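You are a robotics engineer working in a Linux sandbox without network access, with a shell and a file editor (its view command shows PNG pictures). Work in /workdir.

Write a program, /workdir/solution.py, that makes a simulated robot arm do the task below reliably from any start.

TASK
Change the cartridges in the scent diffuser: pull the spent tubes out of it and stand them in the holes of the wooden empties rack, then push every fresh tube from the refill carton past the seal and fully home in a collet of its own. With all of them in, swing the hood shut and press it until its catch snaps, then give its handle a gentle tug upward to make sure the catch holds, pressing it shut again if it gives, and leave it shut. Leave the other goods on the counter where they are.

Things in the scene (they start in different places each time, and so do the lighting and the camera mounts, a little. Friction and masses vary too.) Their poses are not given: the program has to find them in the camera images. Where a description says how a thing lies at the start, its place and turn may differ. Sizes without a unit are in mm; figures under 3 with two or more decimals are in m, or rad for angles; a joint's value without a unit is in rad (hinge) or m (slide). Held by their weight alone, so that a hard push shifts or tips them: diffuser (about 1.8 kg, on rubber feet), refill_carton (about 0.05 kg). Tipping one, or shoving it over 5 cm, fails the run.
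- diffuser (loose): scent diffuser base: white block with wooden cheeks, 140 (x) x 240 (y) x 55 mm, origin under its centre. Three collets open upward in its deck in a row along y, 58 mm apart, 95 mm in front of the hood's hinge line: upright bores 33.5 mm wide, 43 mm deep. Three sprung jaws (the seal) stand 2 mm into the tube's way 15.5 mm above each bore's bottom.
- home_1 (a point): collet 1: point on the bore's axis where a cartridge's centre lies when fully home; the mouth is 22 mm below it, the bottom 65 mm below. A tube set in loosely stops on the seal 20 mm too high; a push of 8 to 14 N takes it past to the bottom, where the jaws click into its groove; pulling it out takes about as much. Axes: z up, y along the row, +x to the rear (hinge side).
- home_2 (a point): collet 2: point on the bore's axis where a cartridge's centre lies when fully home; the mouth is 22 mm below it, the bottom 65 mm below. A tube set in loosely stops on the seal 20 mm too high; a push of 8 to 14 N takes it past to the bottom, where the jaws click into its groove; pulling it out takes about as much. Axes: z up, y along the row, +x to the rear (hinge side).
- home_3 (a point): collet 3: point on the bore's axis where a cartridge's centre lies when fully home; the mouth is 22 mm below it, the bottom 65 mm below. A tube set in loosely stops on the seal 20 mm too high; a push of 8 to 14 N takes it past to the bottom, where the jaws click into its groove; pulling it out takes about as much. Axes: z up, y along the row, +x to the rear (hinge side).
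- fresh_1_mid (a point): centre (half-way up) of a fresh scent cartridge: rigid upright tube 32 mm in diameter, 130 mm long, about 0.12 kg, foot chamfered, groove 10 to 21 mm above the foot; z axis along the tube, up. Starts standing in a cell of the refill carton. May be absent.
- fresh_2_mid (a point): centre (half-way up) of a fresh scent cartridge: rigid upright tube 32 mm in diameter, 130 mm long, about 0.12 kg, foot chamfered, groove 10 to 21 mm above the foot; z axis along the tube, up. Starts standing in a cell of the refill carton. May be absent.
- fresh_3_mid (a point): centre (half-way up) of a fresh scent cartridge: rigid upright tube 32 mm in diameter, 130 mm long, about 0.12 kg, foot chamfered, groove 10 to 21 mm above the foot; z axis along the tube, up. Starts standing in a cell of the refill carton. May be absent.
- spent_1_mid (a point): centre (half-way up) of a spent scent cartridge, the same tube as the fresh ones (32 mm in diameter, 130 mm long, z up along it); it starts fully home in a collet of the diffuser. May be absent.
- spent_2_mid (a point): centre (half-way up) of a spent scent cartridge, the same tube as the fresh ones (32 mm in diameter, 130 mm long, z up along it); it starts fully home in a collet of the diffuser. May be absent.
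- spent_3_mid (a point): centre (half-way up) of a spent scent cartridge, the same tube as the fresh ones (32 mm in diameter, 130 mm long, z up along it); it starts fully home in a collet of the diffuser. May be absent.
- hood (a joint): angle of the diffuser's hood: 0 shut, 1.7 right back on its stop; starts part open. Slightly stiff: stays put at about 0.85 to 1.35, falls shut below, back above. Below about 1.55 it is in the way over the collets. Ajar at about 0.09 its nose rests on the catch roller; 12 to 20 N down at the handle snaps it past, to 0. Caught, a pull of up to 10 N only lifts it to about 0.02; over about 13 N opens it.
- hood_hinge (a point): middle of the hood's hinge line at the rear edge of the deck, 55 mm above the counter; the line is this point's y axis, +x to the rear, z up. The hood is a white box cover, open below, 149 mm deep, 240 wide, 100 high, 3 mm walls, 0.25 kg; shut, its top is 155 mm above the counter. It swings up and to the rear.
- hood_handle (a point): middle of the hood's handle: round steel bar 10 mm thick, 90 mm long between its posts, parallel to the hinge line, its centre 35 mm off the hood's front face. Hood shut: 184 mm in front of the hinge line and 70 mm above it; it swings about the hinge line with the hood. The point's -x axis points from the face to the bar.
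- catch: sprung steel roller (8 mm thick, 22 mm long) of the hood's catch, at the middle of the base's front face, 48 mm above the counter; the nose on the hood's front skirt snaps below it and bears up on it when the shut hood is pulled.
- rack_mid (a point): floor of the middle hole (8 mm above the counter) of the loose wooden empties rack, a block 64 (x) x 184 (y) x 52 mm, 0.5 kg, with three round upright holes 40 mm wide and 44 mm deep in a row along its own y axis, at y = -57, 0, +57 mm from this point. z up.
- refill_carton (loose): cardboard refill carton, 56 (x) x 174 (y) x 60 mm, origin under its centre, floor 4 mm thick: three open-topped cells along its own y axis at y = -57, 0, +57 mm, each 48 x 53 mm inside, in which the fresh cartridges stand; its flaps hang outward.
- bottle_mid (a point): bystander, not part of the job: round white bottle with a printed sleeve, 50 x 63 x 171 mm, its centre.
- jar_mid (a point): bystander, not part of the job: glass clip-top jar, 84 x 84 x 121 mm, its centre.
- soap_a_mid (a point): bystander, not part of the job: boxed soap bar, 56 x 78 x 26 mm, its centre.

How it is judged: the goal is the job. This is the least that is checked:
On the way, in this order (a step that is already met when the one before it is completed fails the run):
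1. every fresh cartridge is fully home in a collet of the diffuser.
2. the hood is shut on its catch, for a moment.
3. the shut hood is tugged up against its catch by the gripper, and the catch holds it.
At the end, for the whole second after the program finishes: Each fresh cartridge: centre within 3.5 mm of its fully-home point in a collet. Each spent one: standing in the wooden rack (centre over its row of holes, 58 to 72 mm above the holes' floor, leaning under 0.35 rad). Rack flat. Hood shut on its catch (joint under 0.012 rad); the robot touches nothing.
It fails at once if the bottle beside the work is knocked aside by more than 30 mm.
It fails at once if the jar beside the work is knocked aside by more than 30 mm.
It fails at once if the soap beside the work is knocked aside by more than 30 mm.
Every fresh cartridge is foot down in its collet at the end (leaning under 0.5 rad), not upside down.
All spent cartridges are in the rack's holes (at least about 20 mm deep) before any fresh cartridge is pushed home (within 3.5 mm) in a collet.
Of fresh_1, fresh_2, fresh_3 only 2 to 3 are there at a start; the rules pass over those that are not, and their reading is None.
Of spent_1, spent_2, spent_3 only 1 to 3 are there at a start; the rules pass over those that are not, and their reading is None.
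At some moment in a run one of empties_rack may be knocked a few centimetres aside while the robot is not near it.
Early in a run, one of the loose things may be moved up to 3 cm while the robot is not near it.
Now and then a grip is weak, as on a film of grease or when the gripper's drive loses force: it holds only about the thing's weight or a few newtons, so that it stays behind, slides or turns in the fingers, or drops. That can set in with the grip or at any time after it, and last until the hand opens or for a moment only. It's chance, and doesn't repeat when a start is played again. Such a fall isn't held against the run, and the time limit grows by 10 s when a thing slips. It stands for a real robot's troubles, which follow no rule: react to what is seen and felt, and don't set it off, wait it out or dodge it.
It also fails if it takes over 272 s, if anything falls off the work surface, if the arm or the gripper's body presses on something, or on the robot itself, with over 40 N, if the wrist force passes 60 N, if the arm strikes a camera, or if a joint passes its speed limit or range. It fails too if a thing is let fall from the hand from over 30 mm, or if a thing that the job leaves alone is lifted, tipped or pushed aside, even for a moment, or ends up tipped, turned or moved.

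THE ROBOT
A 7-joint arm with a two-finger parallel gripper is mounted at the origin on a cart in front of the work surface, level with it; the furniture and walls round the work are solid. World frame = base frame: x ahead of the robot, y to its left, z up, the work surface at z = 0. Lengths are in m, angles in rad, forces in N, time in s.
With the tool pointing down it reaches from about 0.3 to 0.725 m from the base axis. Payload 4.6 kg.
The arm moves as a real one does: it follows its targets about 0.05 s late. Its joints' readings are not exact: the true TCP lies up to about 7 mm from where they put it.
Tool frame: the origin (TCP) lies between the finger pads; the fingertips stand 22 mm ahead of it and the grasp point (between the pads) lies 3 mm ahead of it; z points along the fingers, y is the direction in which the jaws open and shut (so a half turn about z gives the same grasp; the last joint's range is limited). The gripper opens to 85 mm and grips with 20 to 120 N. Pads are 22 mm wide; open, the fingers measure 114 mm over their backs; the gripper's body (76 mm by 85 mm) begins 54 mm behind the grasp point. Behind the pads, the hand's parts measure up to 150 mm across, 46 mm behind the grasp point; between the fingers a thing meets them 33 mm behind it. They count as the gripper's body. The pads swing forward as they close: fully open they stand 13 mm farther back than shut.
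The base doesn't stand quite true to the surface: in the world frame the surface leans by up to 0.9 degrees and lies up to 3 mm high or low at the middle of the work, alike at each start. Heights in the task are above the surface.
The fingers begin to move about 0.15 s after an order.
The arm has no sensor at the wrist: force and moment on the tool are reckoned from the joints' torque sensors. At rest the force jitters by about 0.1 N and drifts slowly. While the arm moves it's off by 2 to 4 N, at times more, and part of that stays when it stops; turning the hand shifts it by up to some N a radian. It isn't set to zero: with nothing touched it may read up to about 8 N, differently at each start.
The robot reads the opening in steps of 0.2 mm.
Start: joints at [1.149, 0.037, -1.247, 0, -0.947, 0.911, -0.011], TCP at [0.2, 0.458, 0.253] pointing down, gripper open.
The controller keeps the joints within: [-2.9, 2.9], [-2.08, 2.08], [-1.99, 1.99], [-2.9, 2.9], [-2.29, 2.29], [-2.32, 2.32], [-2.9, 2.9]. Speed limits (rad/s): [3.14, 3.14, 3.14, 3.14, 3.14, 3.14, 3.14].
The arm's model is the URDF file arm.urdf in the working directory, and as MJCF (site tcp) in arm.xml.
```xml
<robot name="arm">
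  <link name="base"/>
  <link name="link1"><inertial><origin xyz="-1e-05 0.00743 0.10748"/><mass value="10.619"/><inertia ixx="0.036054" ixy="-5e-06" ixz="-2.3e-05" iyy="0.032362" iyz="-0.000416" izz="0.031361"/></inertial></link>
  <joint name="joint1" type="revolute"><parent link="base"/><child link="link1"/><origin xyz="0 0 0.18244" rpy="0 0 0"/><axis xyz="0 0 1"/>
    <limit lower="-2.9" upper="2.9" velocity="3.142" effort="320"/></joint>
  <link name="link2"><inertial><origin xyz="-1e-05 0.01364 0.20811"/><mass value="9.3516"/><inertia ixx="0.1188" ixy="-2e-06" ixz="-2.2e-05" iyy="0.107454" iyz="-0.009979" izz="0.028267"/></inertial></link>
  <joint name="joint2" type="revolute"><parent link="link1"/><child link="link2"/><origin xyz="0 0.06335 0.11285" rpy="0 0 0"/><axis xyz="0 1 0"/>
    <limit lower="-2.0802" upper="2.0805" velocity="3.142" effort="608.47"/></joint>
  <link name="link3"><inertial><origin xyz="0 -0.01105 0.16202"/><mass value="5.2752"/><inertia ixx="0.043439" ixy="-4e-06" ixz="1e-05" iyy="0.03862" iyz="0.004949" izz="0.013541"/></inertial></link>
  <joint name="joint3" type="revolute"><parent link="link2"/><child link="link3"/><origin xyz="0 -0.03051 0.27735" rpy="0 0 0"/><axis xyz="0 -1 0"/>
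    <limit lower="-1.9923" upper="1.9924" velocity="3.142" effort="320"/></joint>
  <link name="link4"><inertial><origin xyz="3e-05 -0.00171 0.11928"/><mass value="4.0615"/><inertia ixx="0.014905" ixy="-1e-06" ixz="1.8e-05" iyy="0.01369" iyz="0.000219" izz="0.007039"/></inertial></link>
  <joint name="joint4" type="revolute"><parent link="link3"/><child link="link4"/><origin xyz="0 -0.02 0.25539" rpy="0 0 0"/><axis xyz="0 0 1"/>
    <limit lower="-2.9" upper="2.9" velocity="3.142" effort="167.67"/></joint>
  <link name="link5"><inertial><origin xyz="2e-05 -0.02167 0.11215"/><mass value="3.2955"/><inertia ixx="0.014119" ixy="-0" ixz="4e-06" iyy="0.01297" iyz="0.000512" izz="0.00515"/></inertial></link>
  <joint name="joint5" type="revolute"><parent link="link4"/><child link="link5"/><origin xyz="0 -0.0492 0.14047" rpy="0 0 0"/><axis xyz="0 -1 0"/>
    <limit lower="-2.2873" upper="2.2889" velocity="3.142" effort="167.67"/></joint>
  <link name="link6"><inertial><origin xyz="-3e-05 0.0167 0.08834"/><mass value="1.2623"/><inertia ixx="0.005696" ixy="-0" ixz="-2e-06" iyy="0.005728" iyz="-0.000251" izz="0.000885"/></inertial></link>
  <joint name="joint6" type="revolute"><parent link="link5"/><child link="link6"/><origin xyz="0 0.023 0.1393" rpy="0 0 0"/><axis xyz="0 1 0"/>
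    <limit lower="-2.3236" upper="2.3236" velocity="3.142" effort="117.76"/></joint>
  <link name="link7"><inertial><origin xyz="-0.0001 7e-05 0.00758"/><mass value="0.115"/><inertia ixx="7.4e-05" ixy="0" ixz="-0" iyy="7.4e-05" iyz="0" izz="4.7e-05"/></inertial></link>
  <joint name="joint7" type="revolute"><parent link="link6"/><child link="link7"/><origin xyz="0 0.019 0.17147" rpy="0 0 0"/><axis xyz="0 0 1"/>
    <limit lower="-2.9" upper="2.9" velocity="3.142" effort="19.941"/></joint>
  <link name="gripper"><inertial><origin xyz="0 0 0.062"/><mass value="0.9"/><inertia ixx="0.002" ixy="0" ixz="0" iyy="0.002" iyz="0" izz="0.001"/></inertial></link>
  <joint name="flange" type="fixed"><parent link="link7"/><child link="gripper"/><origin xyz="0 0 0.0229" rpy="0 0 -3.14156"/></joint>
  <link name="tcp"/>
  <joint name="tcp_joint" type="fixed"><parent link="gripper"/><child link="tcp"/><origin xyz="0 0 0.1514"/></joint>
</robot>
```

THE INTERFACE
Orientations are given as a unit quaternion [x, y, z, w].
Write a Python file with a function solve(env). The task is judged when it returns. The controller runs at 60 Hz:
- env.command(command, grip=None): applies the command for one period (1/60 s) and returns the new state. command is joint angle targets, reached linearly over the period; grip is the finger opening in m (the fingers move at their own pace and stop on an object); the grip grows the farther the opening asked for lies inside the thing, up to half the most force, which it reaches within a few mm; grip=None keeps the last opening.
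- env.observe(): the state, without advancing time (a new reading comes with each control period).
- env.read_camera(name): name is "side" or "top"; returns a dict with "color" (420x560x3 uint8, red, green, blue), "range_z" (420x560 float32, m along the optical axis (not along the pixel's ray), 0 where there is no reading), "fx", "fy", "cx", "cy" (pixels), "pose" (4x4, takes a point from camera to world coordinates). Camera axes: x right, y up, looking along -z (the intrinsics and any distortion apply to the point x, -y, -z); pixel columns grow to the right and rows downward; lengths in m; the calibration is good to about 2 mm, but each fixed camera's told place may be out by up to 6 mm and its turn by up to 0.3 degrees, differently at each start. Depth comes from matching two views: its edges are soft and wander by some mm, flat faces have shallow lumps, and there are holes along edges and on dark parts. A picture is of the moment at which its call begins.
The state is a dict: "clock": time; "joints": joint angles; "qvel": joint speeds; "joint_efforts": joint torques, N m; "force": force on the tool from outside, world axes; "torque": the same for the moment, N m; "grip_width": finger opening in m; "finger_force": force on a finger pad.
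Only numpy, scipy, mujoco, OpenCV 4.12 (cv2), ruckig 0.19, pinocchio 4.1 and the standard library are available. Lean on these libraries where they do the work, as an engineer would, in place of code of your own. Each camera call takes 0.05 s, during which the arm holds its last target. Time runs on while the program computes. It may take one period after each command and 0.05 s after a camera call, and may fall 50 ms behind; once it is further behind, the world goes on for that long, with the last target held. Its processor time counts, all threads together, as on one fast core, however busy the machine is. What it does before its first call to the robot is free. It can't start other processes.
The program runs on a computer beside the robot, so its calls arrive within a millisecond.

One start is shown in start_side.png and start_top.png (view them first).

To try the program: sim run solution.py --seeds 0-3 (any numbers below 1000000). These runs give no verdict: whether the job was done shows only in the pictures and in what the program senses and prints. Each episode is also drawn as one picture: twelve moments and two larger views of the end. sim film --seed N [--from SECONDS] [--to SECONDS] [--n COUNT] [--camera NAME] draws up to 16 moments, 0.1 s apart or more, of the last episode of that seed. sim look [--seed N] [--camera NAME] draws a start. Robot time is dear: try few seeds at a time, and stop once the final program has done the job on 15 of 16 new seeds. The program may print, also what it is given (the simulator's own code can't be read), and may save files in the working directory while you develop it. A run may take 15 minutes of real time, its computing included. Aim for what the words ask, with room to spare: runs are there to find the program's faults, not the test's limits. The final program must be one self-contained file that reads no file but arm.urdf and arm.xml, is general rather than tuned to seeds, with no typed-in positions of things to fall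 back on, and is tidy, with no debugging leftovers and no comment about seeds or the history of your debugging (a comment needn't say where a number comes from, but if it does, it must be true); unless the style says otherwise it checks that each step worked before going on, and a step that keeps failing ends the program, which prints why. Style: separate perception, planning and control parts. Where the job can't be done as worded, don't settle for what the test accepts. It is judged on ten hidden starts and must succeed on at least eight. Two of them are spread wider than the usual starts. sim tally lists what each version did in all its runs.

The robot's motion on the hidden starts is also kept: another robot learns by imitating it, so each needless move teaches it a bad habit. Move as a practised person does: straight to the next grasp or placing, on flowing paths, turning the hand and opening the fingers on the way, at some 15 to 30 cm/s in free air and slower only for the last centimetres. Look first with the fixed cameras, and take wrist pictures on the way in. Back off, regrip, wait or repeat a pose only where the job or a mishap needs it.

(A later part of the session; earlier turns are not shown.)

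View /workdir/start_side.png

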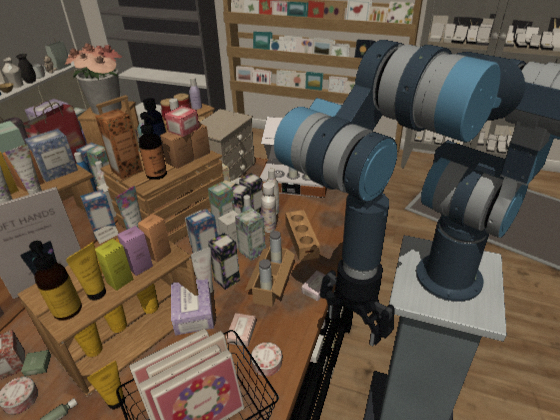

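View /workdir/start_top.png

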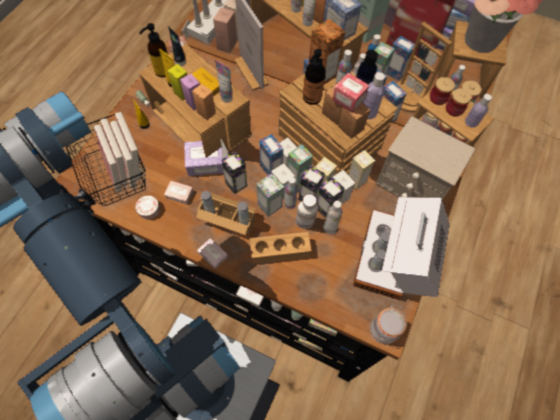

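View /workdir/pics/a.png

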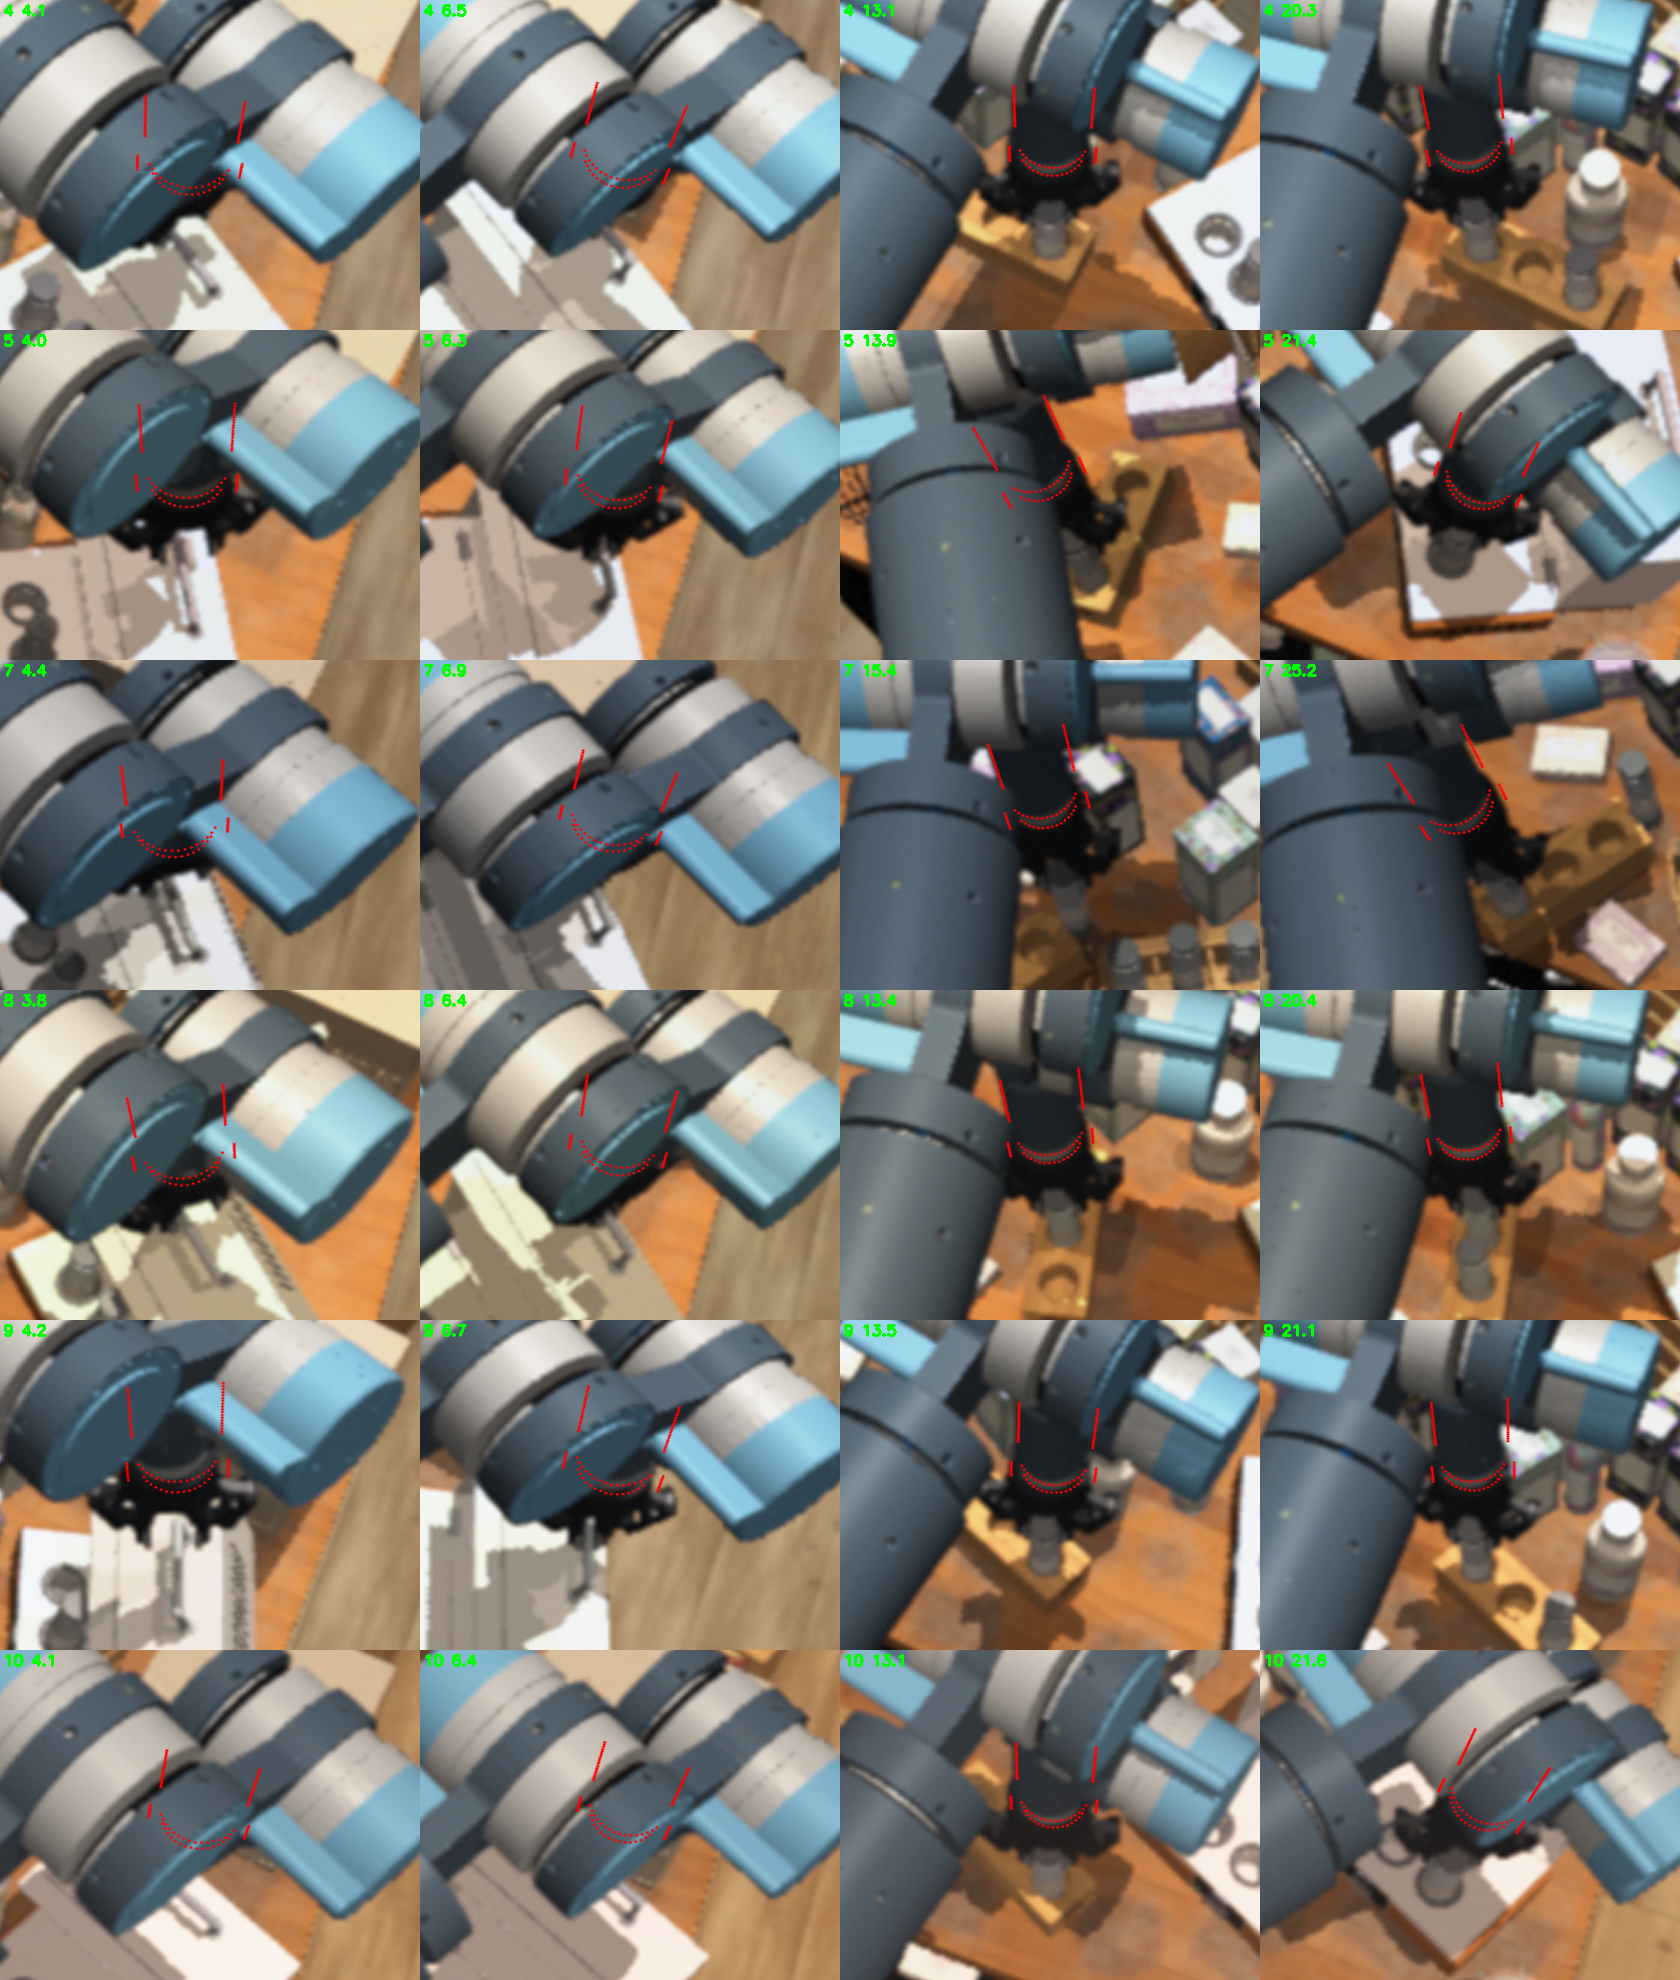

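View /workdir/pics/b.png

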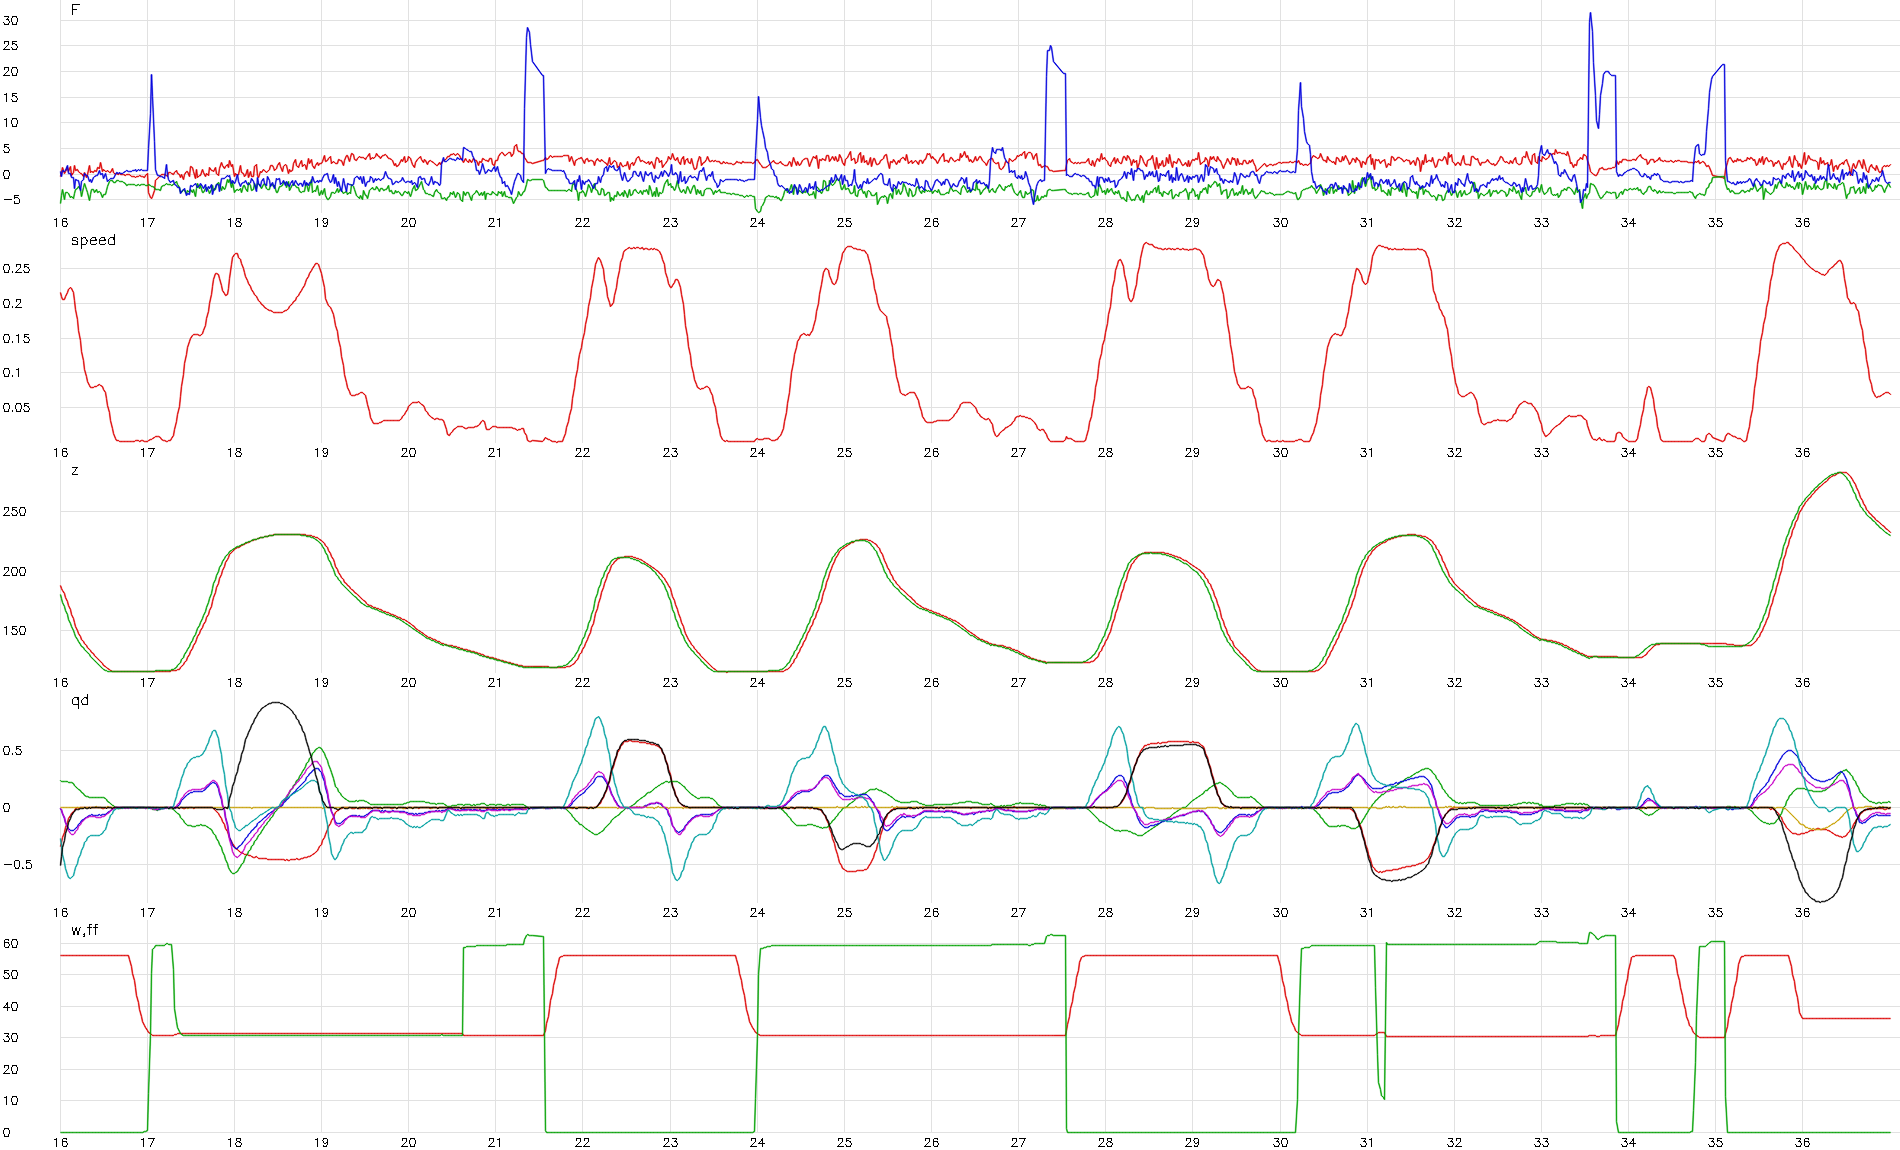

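```bash
cd /workdir; cat > replay.py <<'E'
from off import *
import io,contextlib
RUNS={}
def get(n):
    if n not in RUNS: RUNS[n]=L(n)
    return RUNS[n]
def replay(name,top_hand=True,rack_z=.0007,verbose=False,tweak=None):
    r=get(name);b=S.Belief(S.Arm());P=S.Perception(Fake(r['pics'][:3]),b);P.survey()
    g=np.array([l[1] for l in r['log']]);t=r['clock'];ev=[]
    hold=(abs(g-.022)<1e-6)
    for i in range(1,len(g)):
        if hold[i] and not hold[i-1]:
            j=i
            while j<len(g) and hold[j]: j+=1
            k=i
            while k<j-1 and r['finger_force'][k]<15:k+=1
            k+=4
            while k<j-4 and abs(r['qc'][k+1]-r['qc'][k]).max()>1e-4 and k<i+40 and r['pc'][k+3,2]-r['pc'][k,2]<2e-4:k+=1
            ev+=[(t[k],'grip',k),(t[j-1],'rel',j-1,r['finger_force'][k:j].min()>50)]
    N=r['notes'];idx=[n[1] for n in N if isinstance(n,tuple)]+[len(r['pics'])]
    for a,c in zip(idx[1:],idx[2:]): ev.append((r['pics'][a][1]['clock']+1e-3,'pics',a,c))
    ev.sort(key=lambda e:e[0]);out=[];npic=0;kind=None;last=None
    for e in ev:
        if e[1]=='pics':
            ps=[S.Picture(nm,c,st['joints'],b) for nm,st,c in r['pics'][e[2]:e[3]]];D={p.name:p for p in ps};npic+=1
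            if npic==1: P.see_hand(D['side']);P.see_diffuser(ps)
            elif npic==2: P.see_hand(D['side']);P.see_hood(ps);P.check_collets(ps);P.see_rack(ps)
            elif len(ps)==1:
                P.see_hand(D['side'])
                if kind=='spent': P.see_rack(ps)
            elif last=='rack':
                if top_hand:
                    ok=P.see_hand(D['top']);
                    if verbose: print('tophand',ok)
                P.see_carton(ps)
            elif last=='collet' and 'side' in D: P.see_hand(D['side']);P.see_carton(ps)
            last=None
        else:
            q=r['joints'][e[2]];p=b.hand(q)[0]
            c=[(np.linalg.norm((f(i)-p)[:2]),k,i,f) for k,f,I in(('collet',P.collet,range(3)),('rack',P.hole,range(3)),('fresh',P.fresh_foot,P.fresh)) for i in I]
            d,k,i,f=min(c,key=lambda x:x[0])
            if d>.015: continue
            if e[1]=='grip':
                b.reset('held',[0,S.HANG]);kind='spent' if k=='collet' else 'fresh'
                v=(b.foot(q)-f(i))@b.hand(q)[1]
                if k=='collet' and not any(o[0]=='ins' for o in out): out.append(('grip',v*1e3));P.feel_foot(q,lambda:f(i),'diffuser',[.0007,.0009,.0005])
                elif k=='fresh': P.feel_foot(q,lambda:f(i),f'fresh{i}',[.0007,.1,.0005]);P.fresh.discard(i)
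            else:
                v=(b.foot(q)-f(i))@b.hand(q)[1];last=k
                if k=='rack':
                    out.append(('rack',v*1e3))
                    if e[3]: P.feel_foot(q,lambda:f(i),'rack',[.1,.1,rack_z])
                elif kind=='fresh' and k=='collet':
                    out.append(('ins',v*1e3,e[3]))
                    if e[3]: P.feel_foot(q,lambda:f(i),'diffuser',[.0008,.0008,.0007 if rack_z<.01 else .1])
    return out,b
NAMES=[f'a_{i}' for i in range(3)]+[f'b_{i}' for i in range(3,11)]
def report(names=NAMES,**k):
    F=[];A=[]
    for n in names:
        with contextlib.redirect_stdout(sys.stdout if k.get('verbose') else io.StringIO()): o,b=replay(n,**k)
        ins=[x[1] for x in o if x[0]=='ins'];F.append(ins[0]);A+=ins[1:]
    F=np.array(F);print(k,'\n first x',F[:,0].round(1),'y',F[:,1].round(1),'rms',np.sqrt((F[:,:2]**2).mean(0)).round(2),np.sqrt((np.array(A)[:,:2]**2).mean(0)).round(2),flush=True)
E
cat > v.py <<'E'
from replay import *
for n in NAMES+['a_3']:
    r=get(n);g=np.array([l[1] for l in r['log']]);ff=r['finger_force'];t=r['clock']
    for cmd,lo,hi in((.022,50,50),(.0083,17,18)):
        h=abs(g-cmd)<1e-6;on=False;ev=None
        for i in range(len(g)):
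            if not h[i]:
                if ev: print(n,cmd,'weak',round(ev[0],2),'to release',round(t[i],2),'min',round(min(ev[1]),1),'med',round(np.median(ev[1]),1))
                on=False;ev=None;continue
            if ff[i]>hi:
                on=True
                if ev: print(n,cmd,'weak',round(ev[0],2),round(t[i],2),'min',round(min(ev[1]),1))
                ev=None
            elif on and ff[i]<lo:
                ev=ev or (t[i],[]);ev[1].append(ff[i])
report(top_hand=False);report(top_hand=False,rack_z=.1);report(verbose=True);report(rack_z=.1)
E
OMP_NUM_THREADS=1 python v.py 2>&1 | uniq -c; python w.py b_3 15 19 pics/a.png
```

```text
      1 a_1 0.022 weak 9.51 to release 10.21 min 0.0 med 2.2
      1 a_1 0.022 weak 16.7 16.83 min 7.1
      1 b_3 0.022 weak 16.26 to release 17.09 min 0.0 med 2.3
      1 b_5 0.022 weak 17.32 20.63 min 30.6
      1 b_5 0.022 weak 31.1 31.22 min 10.3
      1 b_9 0.022 weak 33.04 37.48 min 27.3
      1 Traceback (most recent call last):
      1   File "/workdir/v.py", line 16, in <module>
      1     report(top_hand=False);report(top_hand=False,rack_z=.1);report(verbose=True);report(rack_z=.1)
      1     ~~~~~~^^^^^^^^^^^^^^^^
      1   File "/workdir/replay.py", line 61, in report
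      1     with contextlib.redirect_stdout(sys.stdout if k.get('verbose') else io.StringIO()): o,b=replay(n,**k)
      1                                                                                             ~~~~~~^^^^^^^
      1   File "/workdir/replay.py", line 19, in replay
      1     ev+=[(t[k],'grip',k),(t[j-1],'rel',j-1,r['finger_force'][k:j].min()>50)]
      1                                            ~~~~~~~~~~~~~~~~~~~~~~~~~~^^
      1     return umr_minimum(a, axis, None, out, keepdims, initial, where)
      1 ValueError: zero-size array to reduction operation minimum which has no identity
```

```bash
cd /workdir; sed -i "s/            k+=4$/            k+=4\n            if k>=j: continue/" replay.py; cat > v.py <<'E'
from replay import *
report(top_hand=False);report(top_hand=False,rack_z=.1);report(verbose=True);report(rack_z=.1)
E
OMP_NUM_THREADS=1 python v.py 2>&1 | uniq -c
```

```text
      1 {'top_hand': False} 
      1  first x [ 2.3  2.2 -0.1  2.9  4.2  0.4 -0.4 -2.3  3.5  3.8  6. ] y [1.1 1.1 0.3 0.7 1.8 0.4 1.5 1.2 1.7 2.5 2.2] rms [3.08 1.47] [0.92 0.94]
      1 {'top_hand': False, 'rack_z': 0.1} 
      1  first x [ 2.6  2.4  0.   3.1  4.3  0.4 -0.5 -2.3  3.8  4.1  6.1] y [1.2 1.1 0.4 0.7 1.8 0.4 1.4 1.2 1.7 2.5 2.2] rms [3.23 1.49] [1.01 0.93]
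      1 tophand True
      1 tophand False
      1 tophand True
      4 tophand False
      3 tophand True
      1 the rack has been moved
      3 tophand True
      1 tophand False
      1 the rack has been moved
      1 tophand True
      1 tophand False
      1 the rack has been moved
      2 tophand False
      5 tophand True
      1 {'verbose': True} 
      1  first x [ 1.7  1.5 -0.1  1.6  2.3  0.4 -0.6 -2.3  2.9  1.9  3.7] y [0.6 0.9 0.3 0.6 1.4 0.4 0.6 1.2 1.3 1.7 1.1] rms [2.01 1.02] [0.82 0.84]
      1 {'rack_z': 0.1} 
      1  first x [ 2.6  1.8  0.   1.9  2.6  0.4 -0.6 -2.3  3.2  2.5  4. ] y [1.2 0.9 0.4 0.6 1.4 0.4 0.6 1.2 1.4 1.8 1.2] rms [2.31 1.1 ] [0.98 0.83]
```

```bash
cd /workdir; cat > v.py <<'E'
from replay import *
np.set_printoptions(precision=1,suppress=True,linewidth=220)
X=[]
for n in NAMES:
    with contextlib.redirect_stdout(io.StringIO()): o,b=replay(n)
    X.append(b.x[:22]*1e3);print(n,b['base']*1e3,b['top']*1e3,b['side']*1e3,b['joints']*1e3, [x[1][1].round(1) for x in o if x[0]=='grip'][:1],[x[1][2].round(1) for x in o if x[0]=='rack'][:1])
print(np.mean(X,0));print(np.std(X,0));print(np.sqrt(np.diag(b.cov))[:22]*1e3)
E
OMP_NUM_THREADS=1 python v.py
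```

```text
a_0 [0.6 3.6 2.2] [-2.7  0.6  2.3 -0.3  2.2  0.6] [ 0.8 -1.5  5.6 -2.9 -2.3 -1.5] [ 2.  -2.5  4.7  1.4  1.7 -1.3  0. ] [np.float64(0.6)] [np.float64(1.4)]
a_1 [0.1 4.9 2.7] [ 0.1 -3.6  6.  -2.7 -0.8 -2.1] [ 0.1  0.6  1.5  1.  -0.8  0.3] [ 2.3 -2.4  3.4  0.5  2.7 -3.   0. ] [np.float64(0.6)] [np.float64(-1.5)]
a_2 [0.4 4.1 2.2] [-0.7  2.7  0.4 -1.7  3.8 -1. ] [-2.  -2.5  5.4 -3.2  3.9 -3. ] [ 3.1 -2.4  4.7  1.   1.6 -1.2  0. ] [np.float64(1.5)] [np.float64(2.3)]
b_3 [ 0.7  1.2 -1.4] [ 0.5  1.4 -0.3  2.3  0.  -0.8] [ 0.8 -5.8  0.7  3.   1.   0.3] [ 1.3 -4.1  8.2  1.7  1.1  0.9  0. ] [np.float64(1.0)] [np.float64(1.1)]
b_4 [0.5 3.8 1.7] [ 0.8 -2.2  6.  -0.2 -2.5  3.5] [ 0.8  2.2  3.6 -2.1 -2.1 -4.4] [ 1.5 -4.1  3.8  0.5  0.9 -1.2  0. ] [np.float64(0.5)] [np.float64(0.8)]
b_5 [0.4 5.3 2.5] [-0.5  1.8  6.1 -1.  -0.5  1.7] [ 1.9  1.2 -0.3 -1.3 -0.2 -2.7] [ 2.4 -4.4  2.3  2.3  1.6 -2.1  0. ] [np.float64(0.3)] [np.float64(0.5)]
b_6 [ 0.4  7.1 -0.4] [ 0.6 -1.   0.7  2.   0.8 -1.7] [ 1.1 -5.   1.2 -0.3  2.5  1.1] [ 1.7 -4.5  5.9  2.   2.3 -1.4  0. ] [np.float64(1.2)] [np.float64(0.6)]
b_7 [-0.   8.4  0.7] [-0.4  0.9  1.7 -0.1  1.6 -0.4] [-0.1 -2.8  1.5  0.8 -0.5 -2.1] [ 2.9 -3.3  4.3  3.5  2.  -1.3  0. ] [np.float64(1.6)] [np.float64(9.6)]
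b_8 [ 0.8  3.  -0.5] [-0.5  2.6  1.1 -0.4  0.  -0.3] [ 1.4  1.4 -1.4  1.9 -0.3  0.1] [ 1.2 -4.8  6.4  1.1  0.4  1.   0. ] [np.float64(0.7)] [np.float64(0.9)]
b_9 [ 0.3  6.1 -0. ] [-4.7 -2.7  1.7  0.4  2.4  3.2] [-0.4 -3.2  5.2 -4.7 -1.9 -4.9] [ 2.5 -4.1  4.6  2.3  0.6 -0.7  0.1] [np.float64(2.7)] [np.float64(1.0)]
b_10 [-0.4  4.3  4.2] [-1.6  0.6  3.8 -1.4 -0.3  0.7] [-0.1 -5.1  2.4 -0.3 -2.3 -2.6] [ 2.8 -2.1  2.2  1.2  2.3 -3.2  0. ] [np.float64(1.2)] [np.float64(1.5)]
[ 0.4  4.7  1.3 -0.8  0.1  2.7 -0.3  0.6  0.3  0.4 -1.9  2.3 -0.7 -0.3 -1.8  2.2 -3.5  4.6  1.6  1.6 -1.2  0. ]
[0.3 1.9 1.6 1.6 2.1 2.3 1.4 1.7 1.8 1.  2.7 2.3 2.3 2.  1.9 0.6 1.  1.7 0.9 0.7 1.3 0. ]
[0.9 3.7 1.5 2.1 1.8 1.5 1.3 1.7 1.9 1.8 1.1 2.  1.  1.4 1.6 1.8 1.7 2.  1.8 2.3 2.3 3. ]
```

```bash
cd /workdir; cat > v.py <<'E'
from replay import *
from multiprocessing import Pool
np.set_printoptions(precision=1,suppress=True,linewidth=220)
oi=S.Belief.__init__
def one(a):
    n,m,sp=a
    for k,v in sp.items(): S.Belief.SPREAD[k]=v
    def init(s,arm): oi(s,arm);s.x[:22]=m
    S.Belief.__init__=init
    with contextlib.redirect_stdout(io.StringIO()): o,b=replay(n)
    return [x[1] for x in o if x[0]=='ins'],b.x[:22],b.cov[:22,:22],b.spread[:22],[x[1] for x in o if x[0]=='grip']
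def run(m,sp={}):
    with Pool(4) as p: R=p.map(one,[(n,m,sp) for n in NAMES])
    F=np.array([r[0][0] for r in R]);A=np.array([x for r in R for x in r[0][1:]])
    print('x',F[:,0],'y',F[:,1],'rms',np.sqrt((F[:,:2]**2).mean(0)).round(2).tolist(),np.sqrt((A[:,:2]**2).mean(0)).round(2).tolist(),'grip',np.mean([g[1] for r in R for g in r[4]]).round(2),flush=True);return R
for n in NAMES:get(n)
print('wide joints');run(np.zeros(22),{'joints':[.007]*7})
print('wide base');run(np.zeros(22),{'base':[.009,.009,.005]})
for name,I in(('joints',np.r_[15:22]),('all',np.arange(22))):
    m=np.zeros(22)
    for it in range(3):
        R=run(m);P0i=np.diag(R[0][3]**-2.)
        g=sum(P0i@(r[1]-m) for r in R)-.3*P0i@m;H=sum(P0i-P0i@r[2]@P0i for r in R)+.3*P0i
        m[I]+=np.linalg.solve(H[np.ix_(I,I)],g[I]);print(name,m*1e3,'scatter',np.std([r[1] for r in R],0)[15:]*1e3)
E
OMP_NUM_THREADS=1 OPENBLAS_NUM_THREADS=1 python v.py
```

```text
wide joints
x [ 2.1  2.2 -0.1  1.2  2.3  0.3 -0.7 -1.8  2.7  1.9  3.7] y [1.1 1.2 0.3 0.7 1.4 0.2 1.  1.2 1.4 1.8 1.4] rms [2.01, 1.15] [0.87, 0.82] grip 0.57
wide base
x [ 2.3  1.6  0.3  1.7  2.1 -0.1 -0.7 -2.2  2.9  1.9  3.8] y [ 0.8  0.9  0.1  0.6  1.2 -0.1  0.5  1.   1.3  1.7 -0.1] rms [2.07, 0.91] [1.1, 0.96] grip -0.88
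x [ 1.7  1.5 -0.1  1.6  2.3  0.4 -0.6 -2.3  2.9  1.9  3.7] y [0.6 0.9 0.3 0.6 1.4 0.4 0.6 1.2 1.3 1.7 1.1] rms [2.01, 1.02] [0.82, 0.84] grip 0.57
joints [ 0.   0.   0.   0.   0.   0.   0.   0.   0.   0.   0.   0.   0.   0.   0.   2.7 -1.9  8.1  2.1 -4.  -5.8  0.7] scatter [0.6 1.  1.7 0.9 0.7 1.3 0. ]
x [ 1.8  2.1 -0.2  1.4  1.8  0.2 -0.4 -1.6  2.7  1.6  3.3] y [1.  1.1 0.6 0.7 1.5 0.2 0.9 1.2 1.5 1.9 1.4] rms [1.81, 1.19] [0.86, 0.81] grip 0.38
joints [ 0.   0.   0.   0.   0.   0.   0.   0.   0.   0.   0.   0.   0.   0.   0.   2.8 -2.   8.1  2.1 -3.7 -5.7  0.9] scatter [0.7 0.9 1.6 0.6 0.7 1.2 0. ]
x [ 1.8  2.1 -0.3  1.4  1.8  0.2 -0.4 -1.6  2.7  1.6  3.3] y [1.  1.1 0.6 0.7 1.5 0.2 0.9 1.2 1.6 1.9 1.4] rms [1.8, 1.19] [0.86, 0.81] grip 0.39
joints [ 0.   0.   0.   0.   0.   0.   0.   0.   0.   0.   0.   0.   0.   0.   0.   2.8 -2.   8.   2.1 -3.7 -5.7  0.9] scatter [0.7 0.9 1.6 0.6 0.7 1.2 0. ]
x [ 1.7  1.5 -0.1  1.6  2.3  0.4 -0.6 -2.3  2.9  1.9  3.7] y [0.6 0.9 0.3 0.6 1.4 0.4 0.6 1.2 1.3 1.7 1.1] rms [2.01, 1.02] [0.82, 0.84] grip 0.57
all [ 0.2  4.3  2.3  0.3  0.6  3.1 -0.7  1.2  0.9 -0.8 -1.6  3.6 -0.1 -0.4 -0.8  3.  -1.9  8.6  2.  -4.7 -5.9  0.7] scatter [0.6 1.  1.7 0.9 0.7 1.3 0. ]
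multiprocessing.pool.RemoteTraceback: 
"""
Traceback (most recent call last):
  File "/workdir/v.py", line 10, in one
    with contextlib.redirect_stdout(io.StringIO()): o,b=replay(n)
                                                        ~~~~~~^^^
  File "/workdir/replay.py", line 8, in replay
    r=get(name);b=S.Belief(S.Arm());P=S.Perception(Fake(r['pics'][:3]),b);P.survey()
                                                                          ~~~~~~~~^^
  File "/workdir/solution.py", line 507, in survey
    self._find_carton(top, tinted * np.clip((height - 0.015) / 0.02, 0, 1) * (height < 0.11))
    ~~~~~~~~~~~~~~~~~^^^^^^^^^^^^^^^^^^^^^^^^^^^^^^^^^^^^^^^^^^^^^^^^^^^^^^^^^^^^^^^^^^^^^^^^
  File "/workdir/solution.py", line 592, in _find_carton
    raise Failure("the carton with the fresh cartridges was not found")
solution.Failure: the carton with the fresh cartridges was not found
"""

The above exception was the direct cause of the following exception:

Traceback (most recent call last):
  File "/workdir/v.py", line 22, in <module>
    R=run(m);P0i=np.diag(R[0][3]**-2.)
  File "/workdir/v.py", line 13, in run
    with Pool(4) as p: R=p.map(one,[(n,m,sp) for n in NAMES])
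                         ~~~~~^^^^^^^^^^^^^^^^^^^^^^^^^^^^^^^
solution.Failure: the carton with the fresh cartridges was not found
```

```bash
cd /workdir; cat > v.py <<'E'
from replay import *
from multiprocessing import Pool
np.set_printoptions(precision=1,suppress=True,linewidth=220)
def one(a):
    n,code=a
    exec(code,vars(S))
    with contextlib.redirect_stdout(io.StringIO()): o,b=replay(n)
    return [x[1] for x in o if x[0]=='ins'],[x[1] for x in o if x[0]=='grip']
def run(code):
    with Pool(4) as p: R=p.map(one,[(n,code) for n in NAMES])
    F=np.array([r[0][0] for r in R]);A=np.array([x for r in R for x in r[0][1:]])
    print('x',F[:,0],'y',F[:,1],'rms',np.sqrt((F[:,:2]**2).mean(0)).round(2).tolist(),np.sqrt((A[:,:2]**2).mean(0)).round(2).tolist(),'grip',np.mean([g[1] for r in R for g in r[1]]).round(2),flush=True);return R
for n in NAMES:get(n)
run('''
def standing_tube_outline(foot,eye):
    far=unit((foot-eye)*[1,1,0]);return np.vstack([arc(foot+TUBE_LENGTH*UP,TUBE_RADIUS,18,2.0,far,np.cross(UP,far)),cylinder_outline(foot, UP, eye, sides=[(TUBE_RADIUS, 0.075, 0.123)])])
''')
run('''
def standing_tube_outline(foot,eye):
    far=unit((foot-eye)*[1,1,0]);return np.vstack([arc(foot+TUBE_LENGTH*UP,.015,24),cylinder_outline(foot, UP, eye, sides=[(.015, 0.075, 0.123)])])
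''')
run('''
def standing_tube_outline(foot,eye):
    if eye[1]>.5: return cylinder_outline(foot, UP, eye, sides=[(TUBE_RADIUS, 0.075, 0.123)])
    return np.vstack([arc(foot+TUBE_LENGTH*UP,TUBE_RADIUS,24),cylinder_outline(foot, UP, eye, sides=[(TUBE_RADIUS, 0.075, 0.123)])])
''')
ims=[]
for n in NAMES[:8]:
    P,ps,t=list(looks(get(n)))[1];r=get(n)
    for nm,st,c in (r['pics'][0],r['pics'][2]):
        p=S.Picture(nm,c,st['joints'],P.belief);f=[P.fresh_foot(c) for c in P.fresh];u=p.project(np.mean(f,0)+.11*S.UP).astype(int)
        ims.append(overlay(p,[S.standing_tube_outline(x,p.eye) for x in f],(u[0]-26,u[1]-24,u[0]+26,u[1]+24),9))
cv2.imwrite('pics/a.png',tile(ims,4))
E
OMP_NUM_THREADS=1 OPENBLAS_NUM_THREADS=1 python v.py
```

View /workdir/pics/a.png

```text
x [ 1.8  1.  -0.5  1.5  2.5  0.1 -0.9 -2.2  3.2  1.8  3.9] y [0.7 0.9 0.3 0.6 1.4 0.4 0.5 1.  1.4 1.7 1.1] rms [2.08, 1.0] [1.94, 0.79] grip 0.67
x [ 3.1  2.5  1.   1.6  1.9 -0.1 -0.6 -2.   3.   2.   4. ] y [1.2 1.1 0.4 0.4 1.4 0.4 0.4 1.1 1.3 1.7 1. ] rms [2.26, 1.04] [1.01, 0.84] grip 0.62
x [ 1.9  2.2 -0.3  1.3  1.2  0.5 -0.6 -2.3  2.2  0.9  2.5] y [1.  1.1 0.1 0.5 1.5 0.4 0.5 1.1 1.3 1.8 1.3] rms [1.63, 1.08] [0.92, 0.8] grip 0.5
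```

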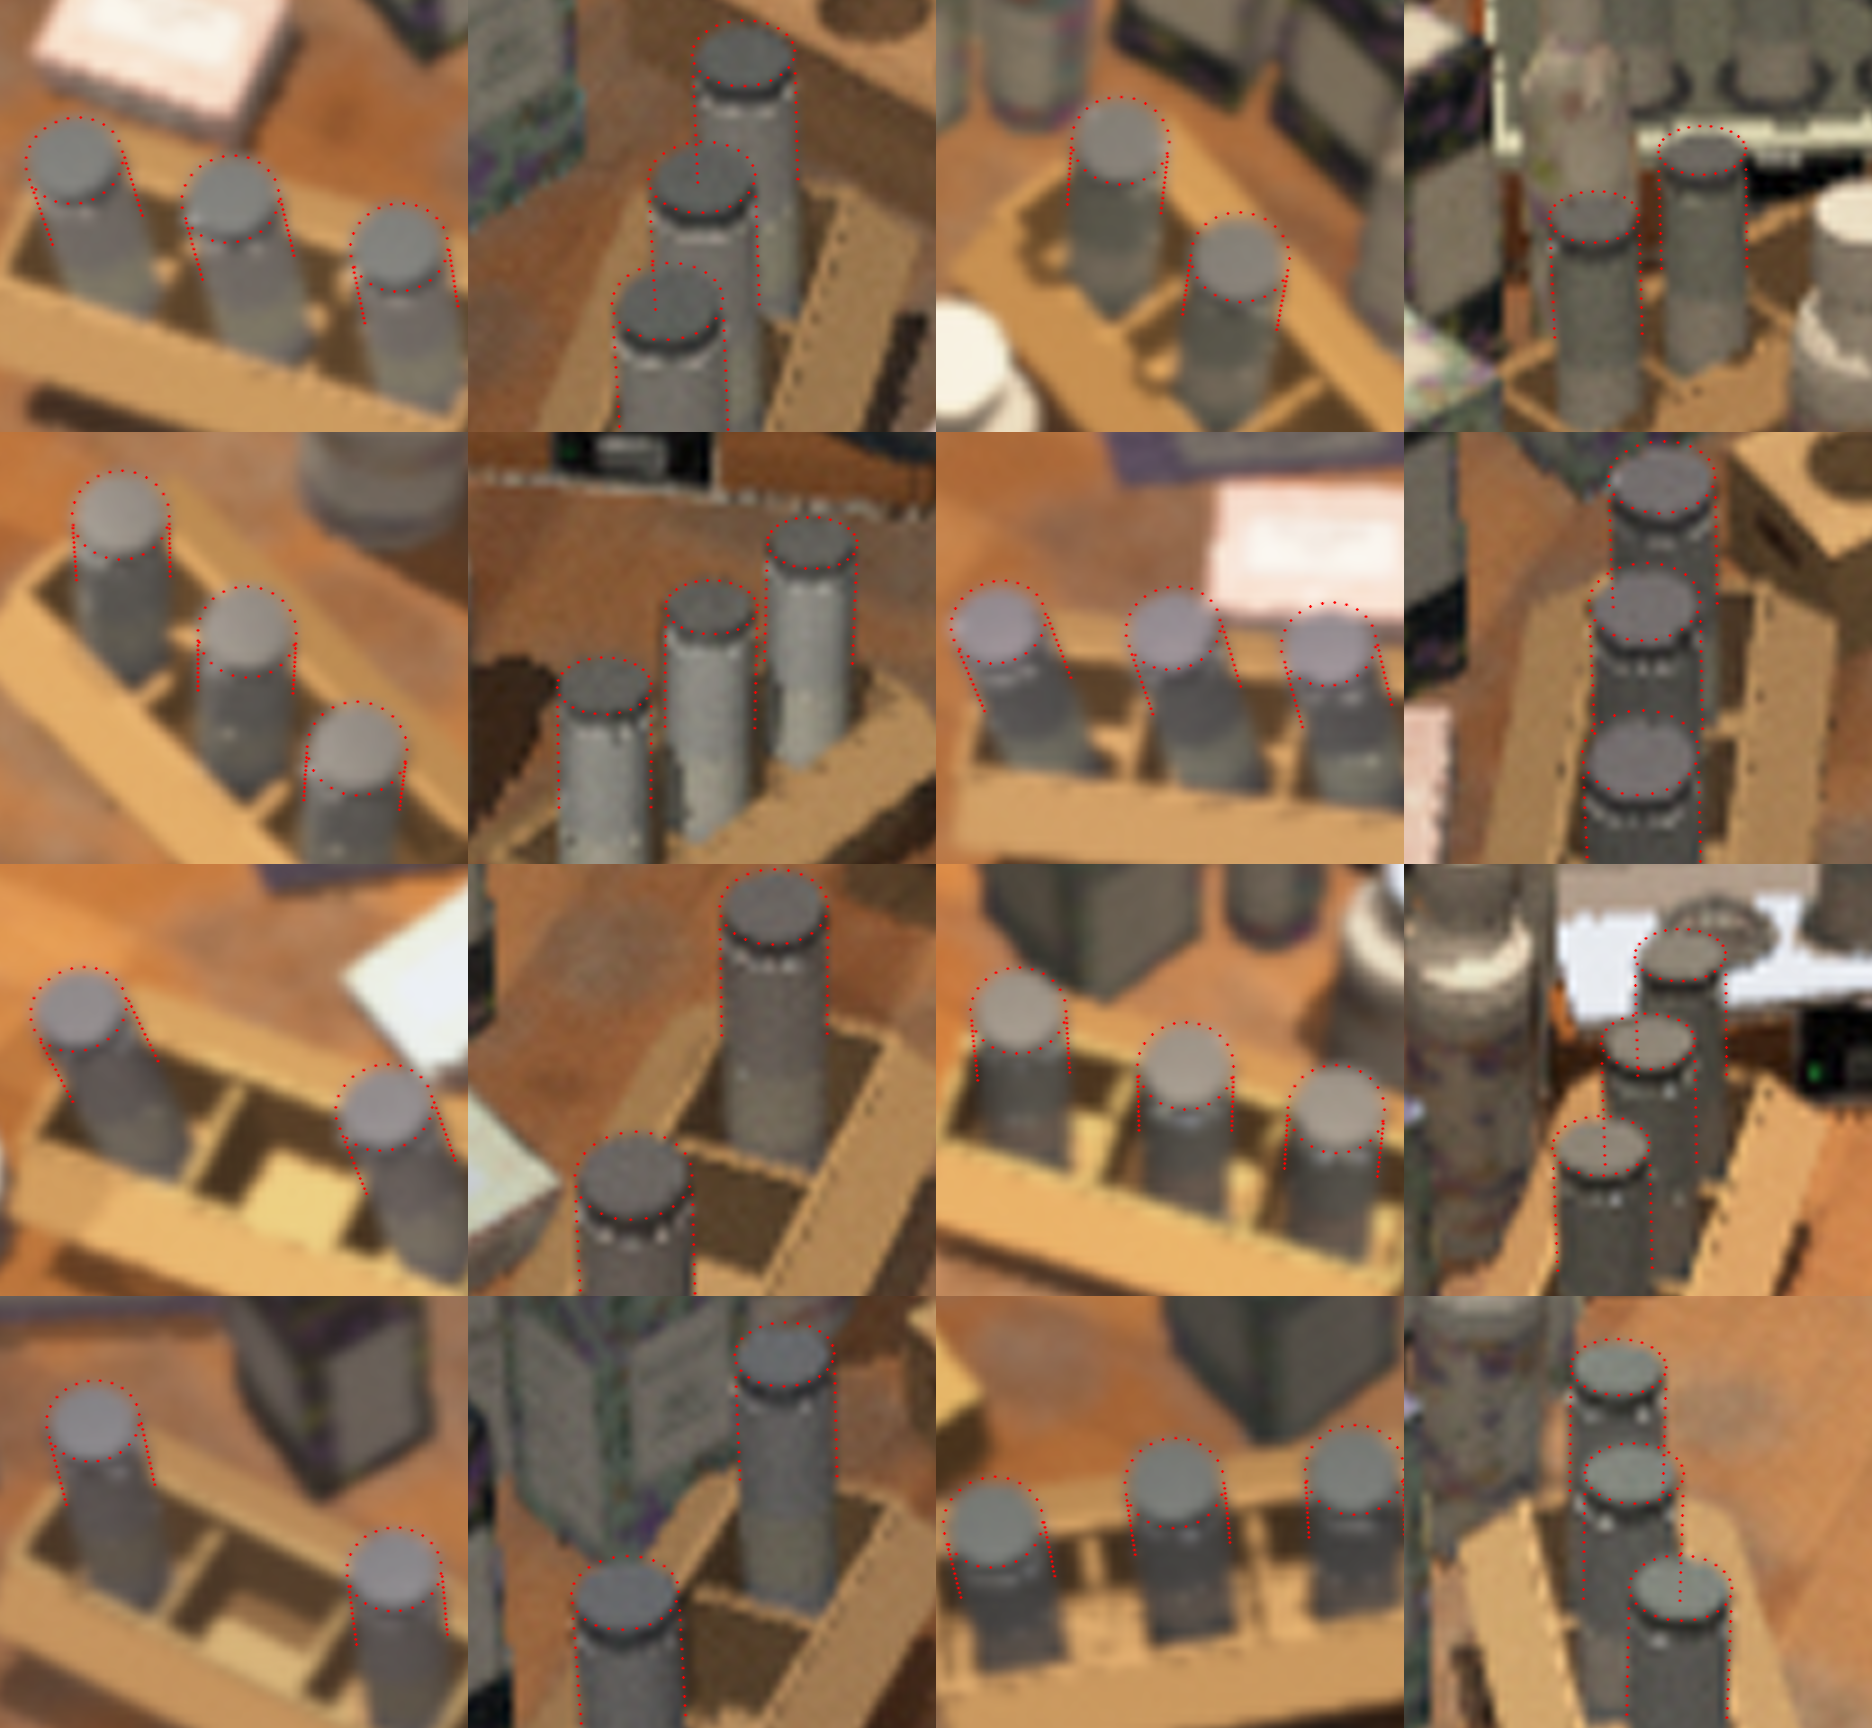

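```bash
cd /workdir; cat > v.py <<'E'
from replay import *
from multiprocessing import Pool
np.set_printoptions(precision=1,suppress=True,linewidth=220)
SRC=open('solution.py').read()
def one(a):
    n,reps=a;s=SRC
    for x,y in reps: assert x in s,x;s=s.replace(x,y)
    exec(s,vars(S))
    with contextlib.redirect_stdout(io.StringIO()): o,b=replay(n)
    return [x[1] for x in o if x[0]=='ins'],[x[1] for x in o if x[0]=='grip'],np.concatenate([b[k] for k in('base','top','side','joints')])
def run(name,reps):
    with Pool(4) as p: R=p.map(one,[(n,reps) for n in NAMES])
    F=np.array([r[0][0] for r in R]);A=np.array([x for r in R for x in r[0][1:]])
    print(name,'x',F[:,0],'y',F[:,1],'rms',np.sqrt((F[:,:2]**2).mean(0)).round(2).tolist(),np.sqrt((A[:,:2]**2).mean(0)).round(2).tolist(),'grip',np.mean([g[1] for r in R for g in r[1]]).round(2))
    print('   ',np.mean([r[2] for r in R],0)*1e3,'\n   ',np.std([r[2] for r in R],0)*1e3,flush=True)
for n in NAMES:get(n)
def lens(f,k): return [('[0.0035] * 3 + [0.003] * 3',f'[0.0035] * 3 + [0.003] * 3+[{f},{k}]'),('rotation(error[3:])','rotation(error[3:6])'),('return self.centre - self.focal * local[..., :2] / local[..., 2:]','n=local[..., :2] / local[..., 2:];e=self.belief[self.name];return self.centre - self.focal*n*(1+e[6]+e[7]*(n*n).sum(-1,keepdims=True))')]
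if __name__=='__main__':
  run('depth',[('np.eye(3) + 0.002 ** 2','np.eye(3) + 0.006 ** 2')])
  run('focal',lens(.006,1e-5))
  run('k1',lens(1e-5,.08))
  run('both',lens(.006,.08)+[('np.eye(3) + 0.002 ** 2','np.eye(3) + 0.004 ** 2')])
E
cp v.py tune.py; OMP_NUM_THREADS=1 OPENBLAS_NUM_THREADS=1 python v.py
```

```text
depth x [ 1.3  1.9 -0.5  1.5  1.8  0.7 -0.5 -2.2  2.8  1.8  3.1] y [0.8 1.2 0.5 0.5 1.6 0.7 0.6 1.2 1.3 1.7 1.6] rms [1.84, 1.16] [0.71, 0.82] grip 1.17
    [ 0.4  4.9  0.3 -0.6  0.5  2.3 -0.3  0.6  0.2  0.2 -2.6  2.3 -1.  -0.4 -1.7  2.  -4.4  5.2  1.8  0.8 -0.3  0. ] 
    [0.3 1.9 0.4 1.6 1.7 2.  1.5 1.7 1.6 1.  2.7 2.2 2.4 1.9 1.8 0.6 0.7 1.2 0.7 0.7 0.6 0. ]
focal x [ 1.3  1.5 -1.   1.4  2.3  0.6 -0.7 -2.4  2.9  1.5  2.8] y [0.7 1.1 0.5 0.5 1.5 0.6 0.4 1.3 1.3 1.8 1.3] rms [1.83, 1.09] [0.81, 0.84] grip 1.34
    [ 0.4  4.8  1.1 -1.1  0.1  3.  -0.3  0.6  0.2  1.  -0.   0.2 -1.5  2.5 -1.  -0.2 -1.8  1.1 -0.   2.1 -3.8  4.7  1.7  1.2 -0.8  0. ] 
    [0.3 1.9 1.2 1.8 1.7 2.8 1.5 1.6 1.7 2.  0.  1.1 1.9 2.1 2.3 1.9 1.8 1.9 0.  0.6 0.8 1.6 0.6 0.6 1.  0. ]
k1 x [ 2.6  2.1 -0.5  1.6  2.   0.2 -0.5 -2.2  2.9  1.8  3.5] y [1.2 1.  0.4 0.5 1.5 0.2 0.  1.2 1.3 1.7 1.5] rms [2.07, 1.1] [0.94, 0.85] grip 0.79
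    [ 0.3  4.7  1.2 -1.   0.2  2.9 -0.3  0.6  0.4  0.   4.1  0.4 -2.2  2.  -0.7 -0.2 -1.8  0.  -4.4  2.1 -3.5  4.3  1.7  1.3 -1.   0. ] 
    [ 0.3  1.8  1.3  2.1  1.7  2.9  1.5  1.7  1.7  0.  40.9  1.   3.1  1.9  2.1  2.2  1.8  0.  20.2  0.6  0.8  1.7  0.7  0.8  1.2  0. ]
both x [ 2.2  2.  -1.2  1.2  2.3  0.7 -0.4 -2.2  2.8  1.7  2.5] y [1.  1.2 0.6 0.5 1.5 0.6 0.1 1.2 1.3 1.8 1.6] rms [1.91, 1.15] [0.85, 0.86] grip 1.6
    [ 0.4  4.9  0.6 -0.6  0.3  1.9 -0.3  0.5  0.2  0.6 -8.8  0.  -1.7  2.5 -1.1 -0.4 -1.8  1.5 -7.1  2.  -4.1  4.7  1.8  0.9 -0.4  0. ] 
    [ 0.3  1.8  0.7  1.9  1.6  2.   1.5  1.7  1.7  2.3 45.6  1.1  1.8  2.1  2.3  2.1  1.7  2.5 23.5  0.6  0.8  1.5  0.7  0.7  0.9  0. ]
```

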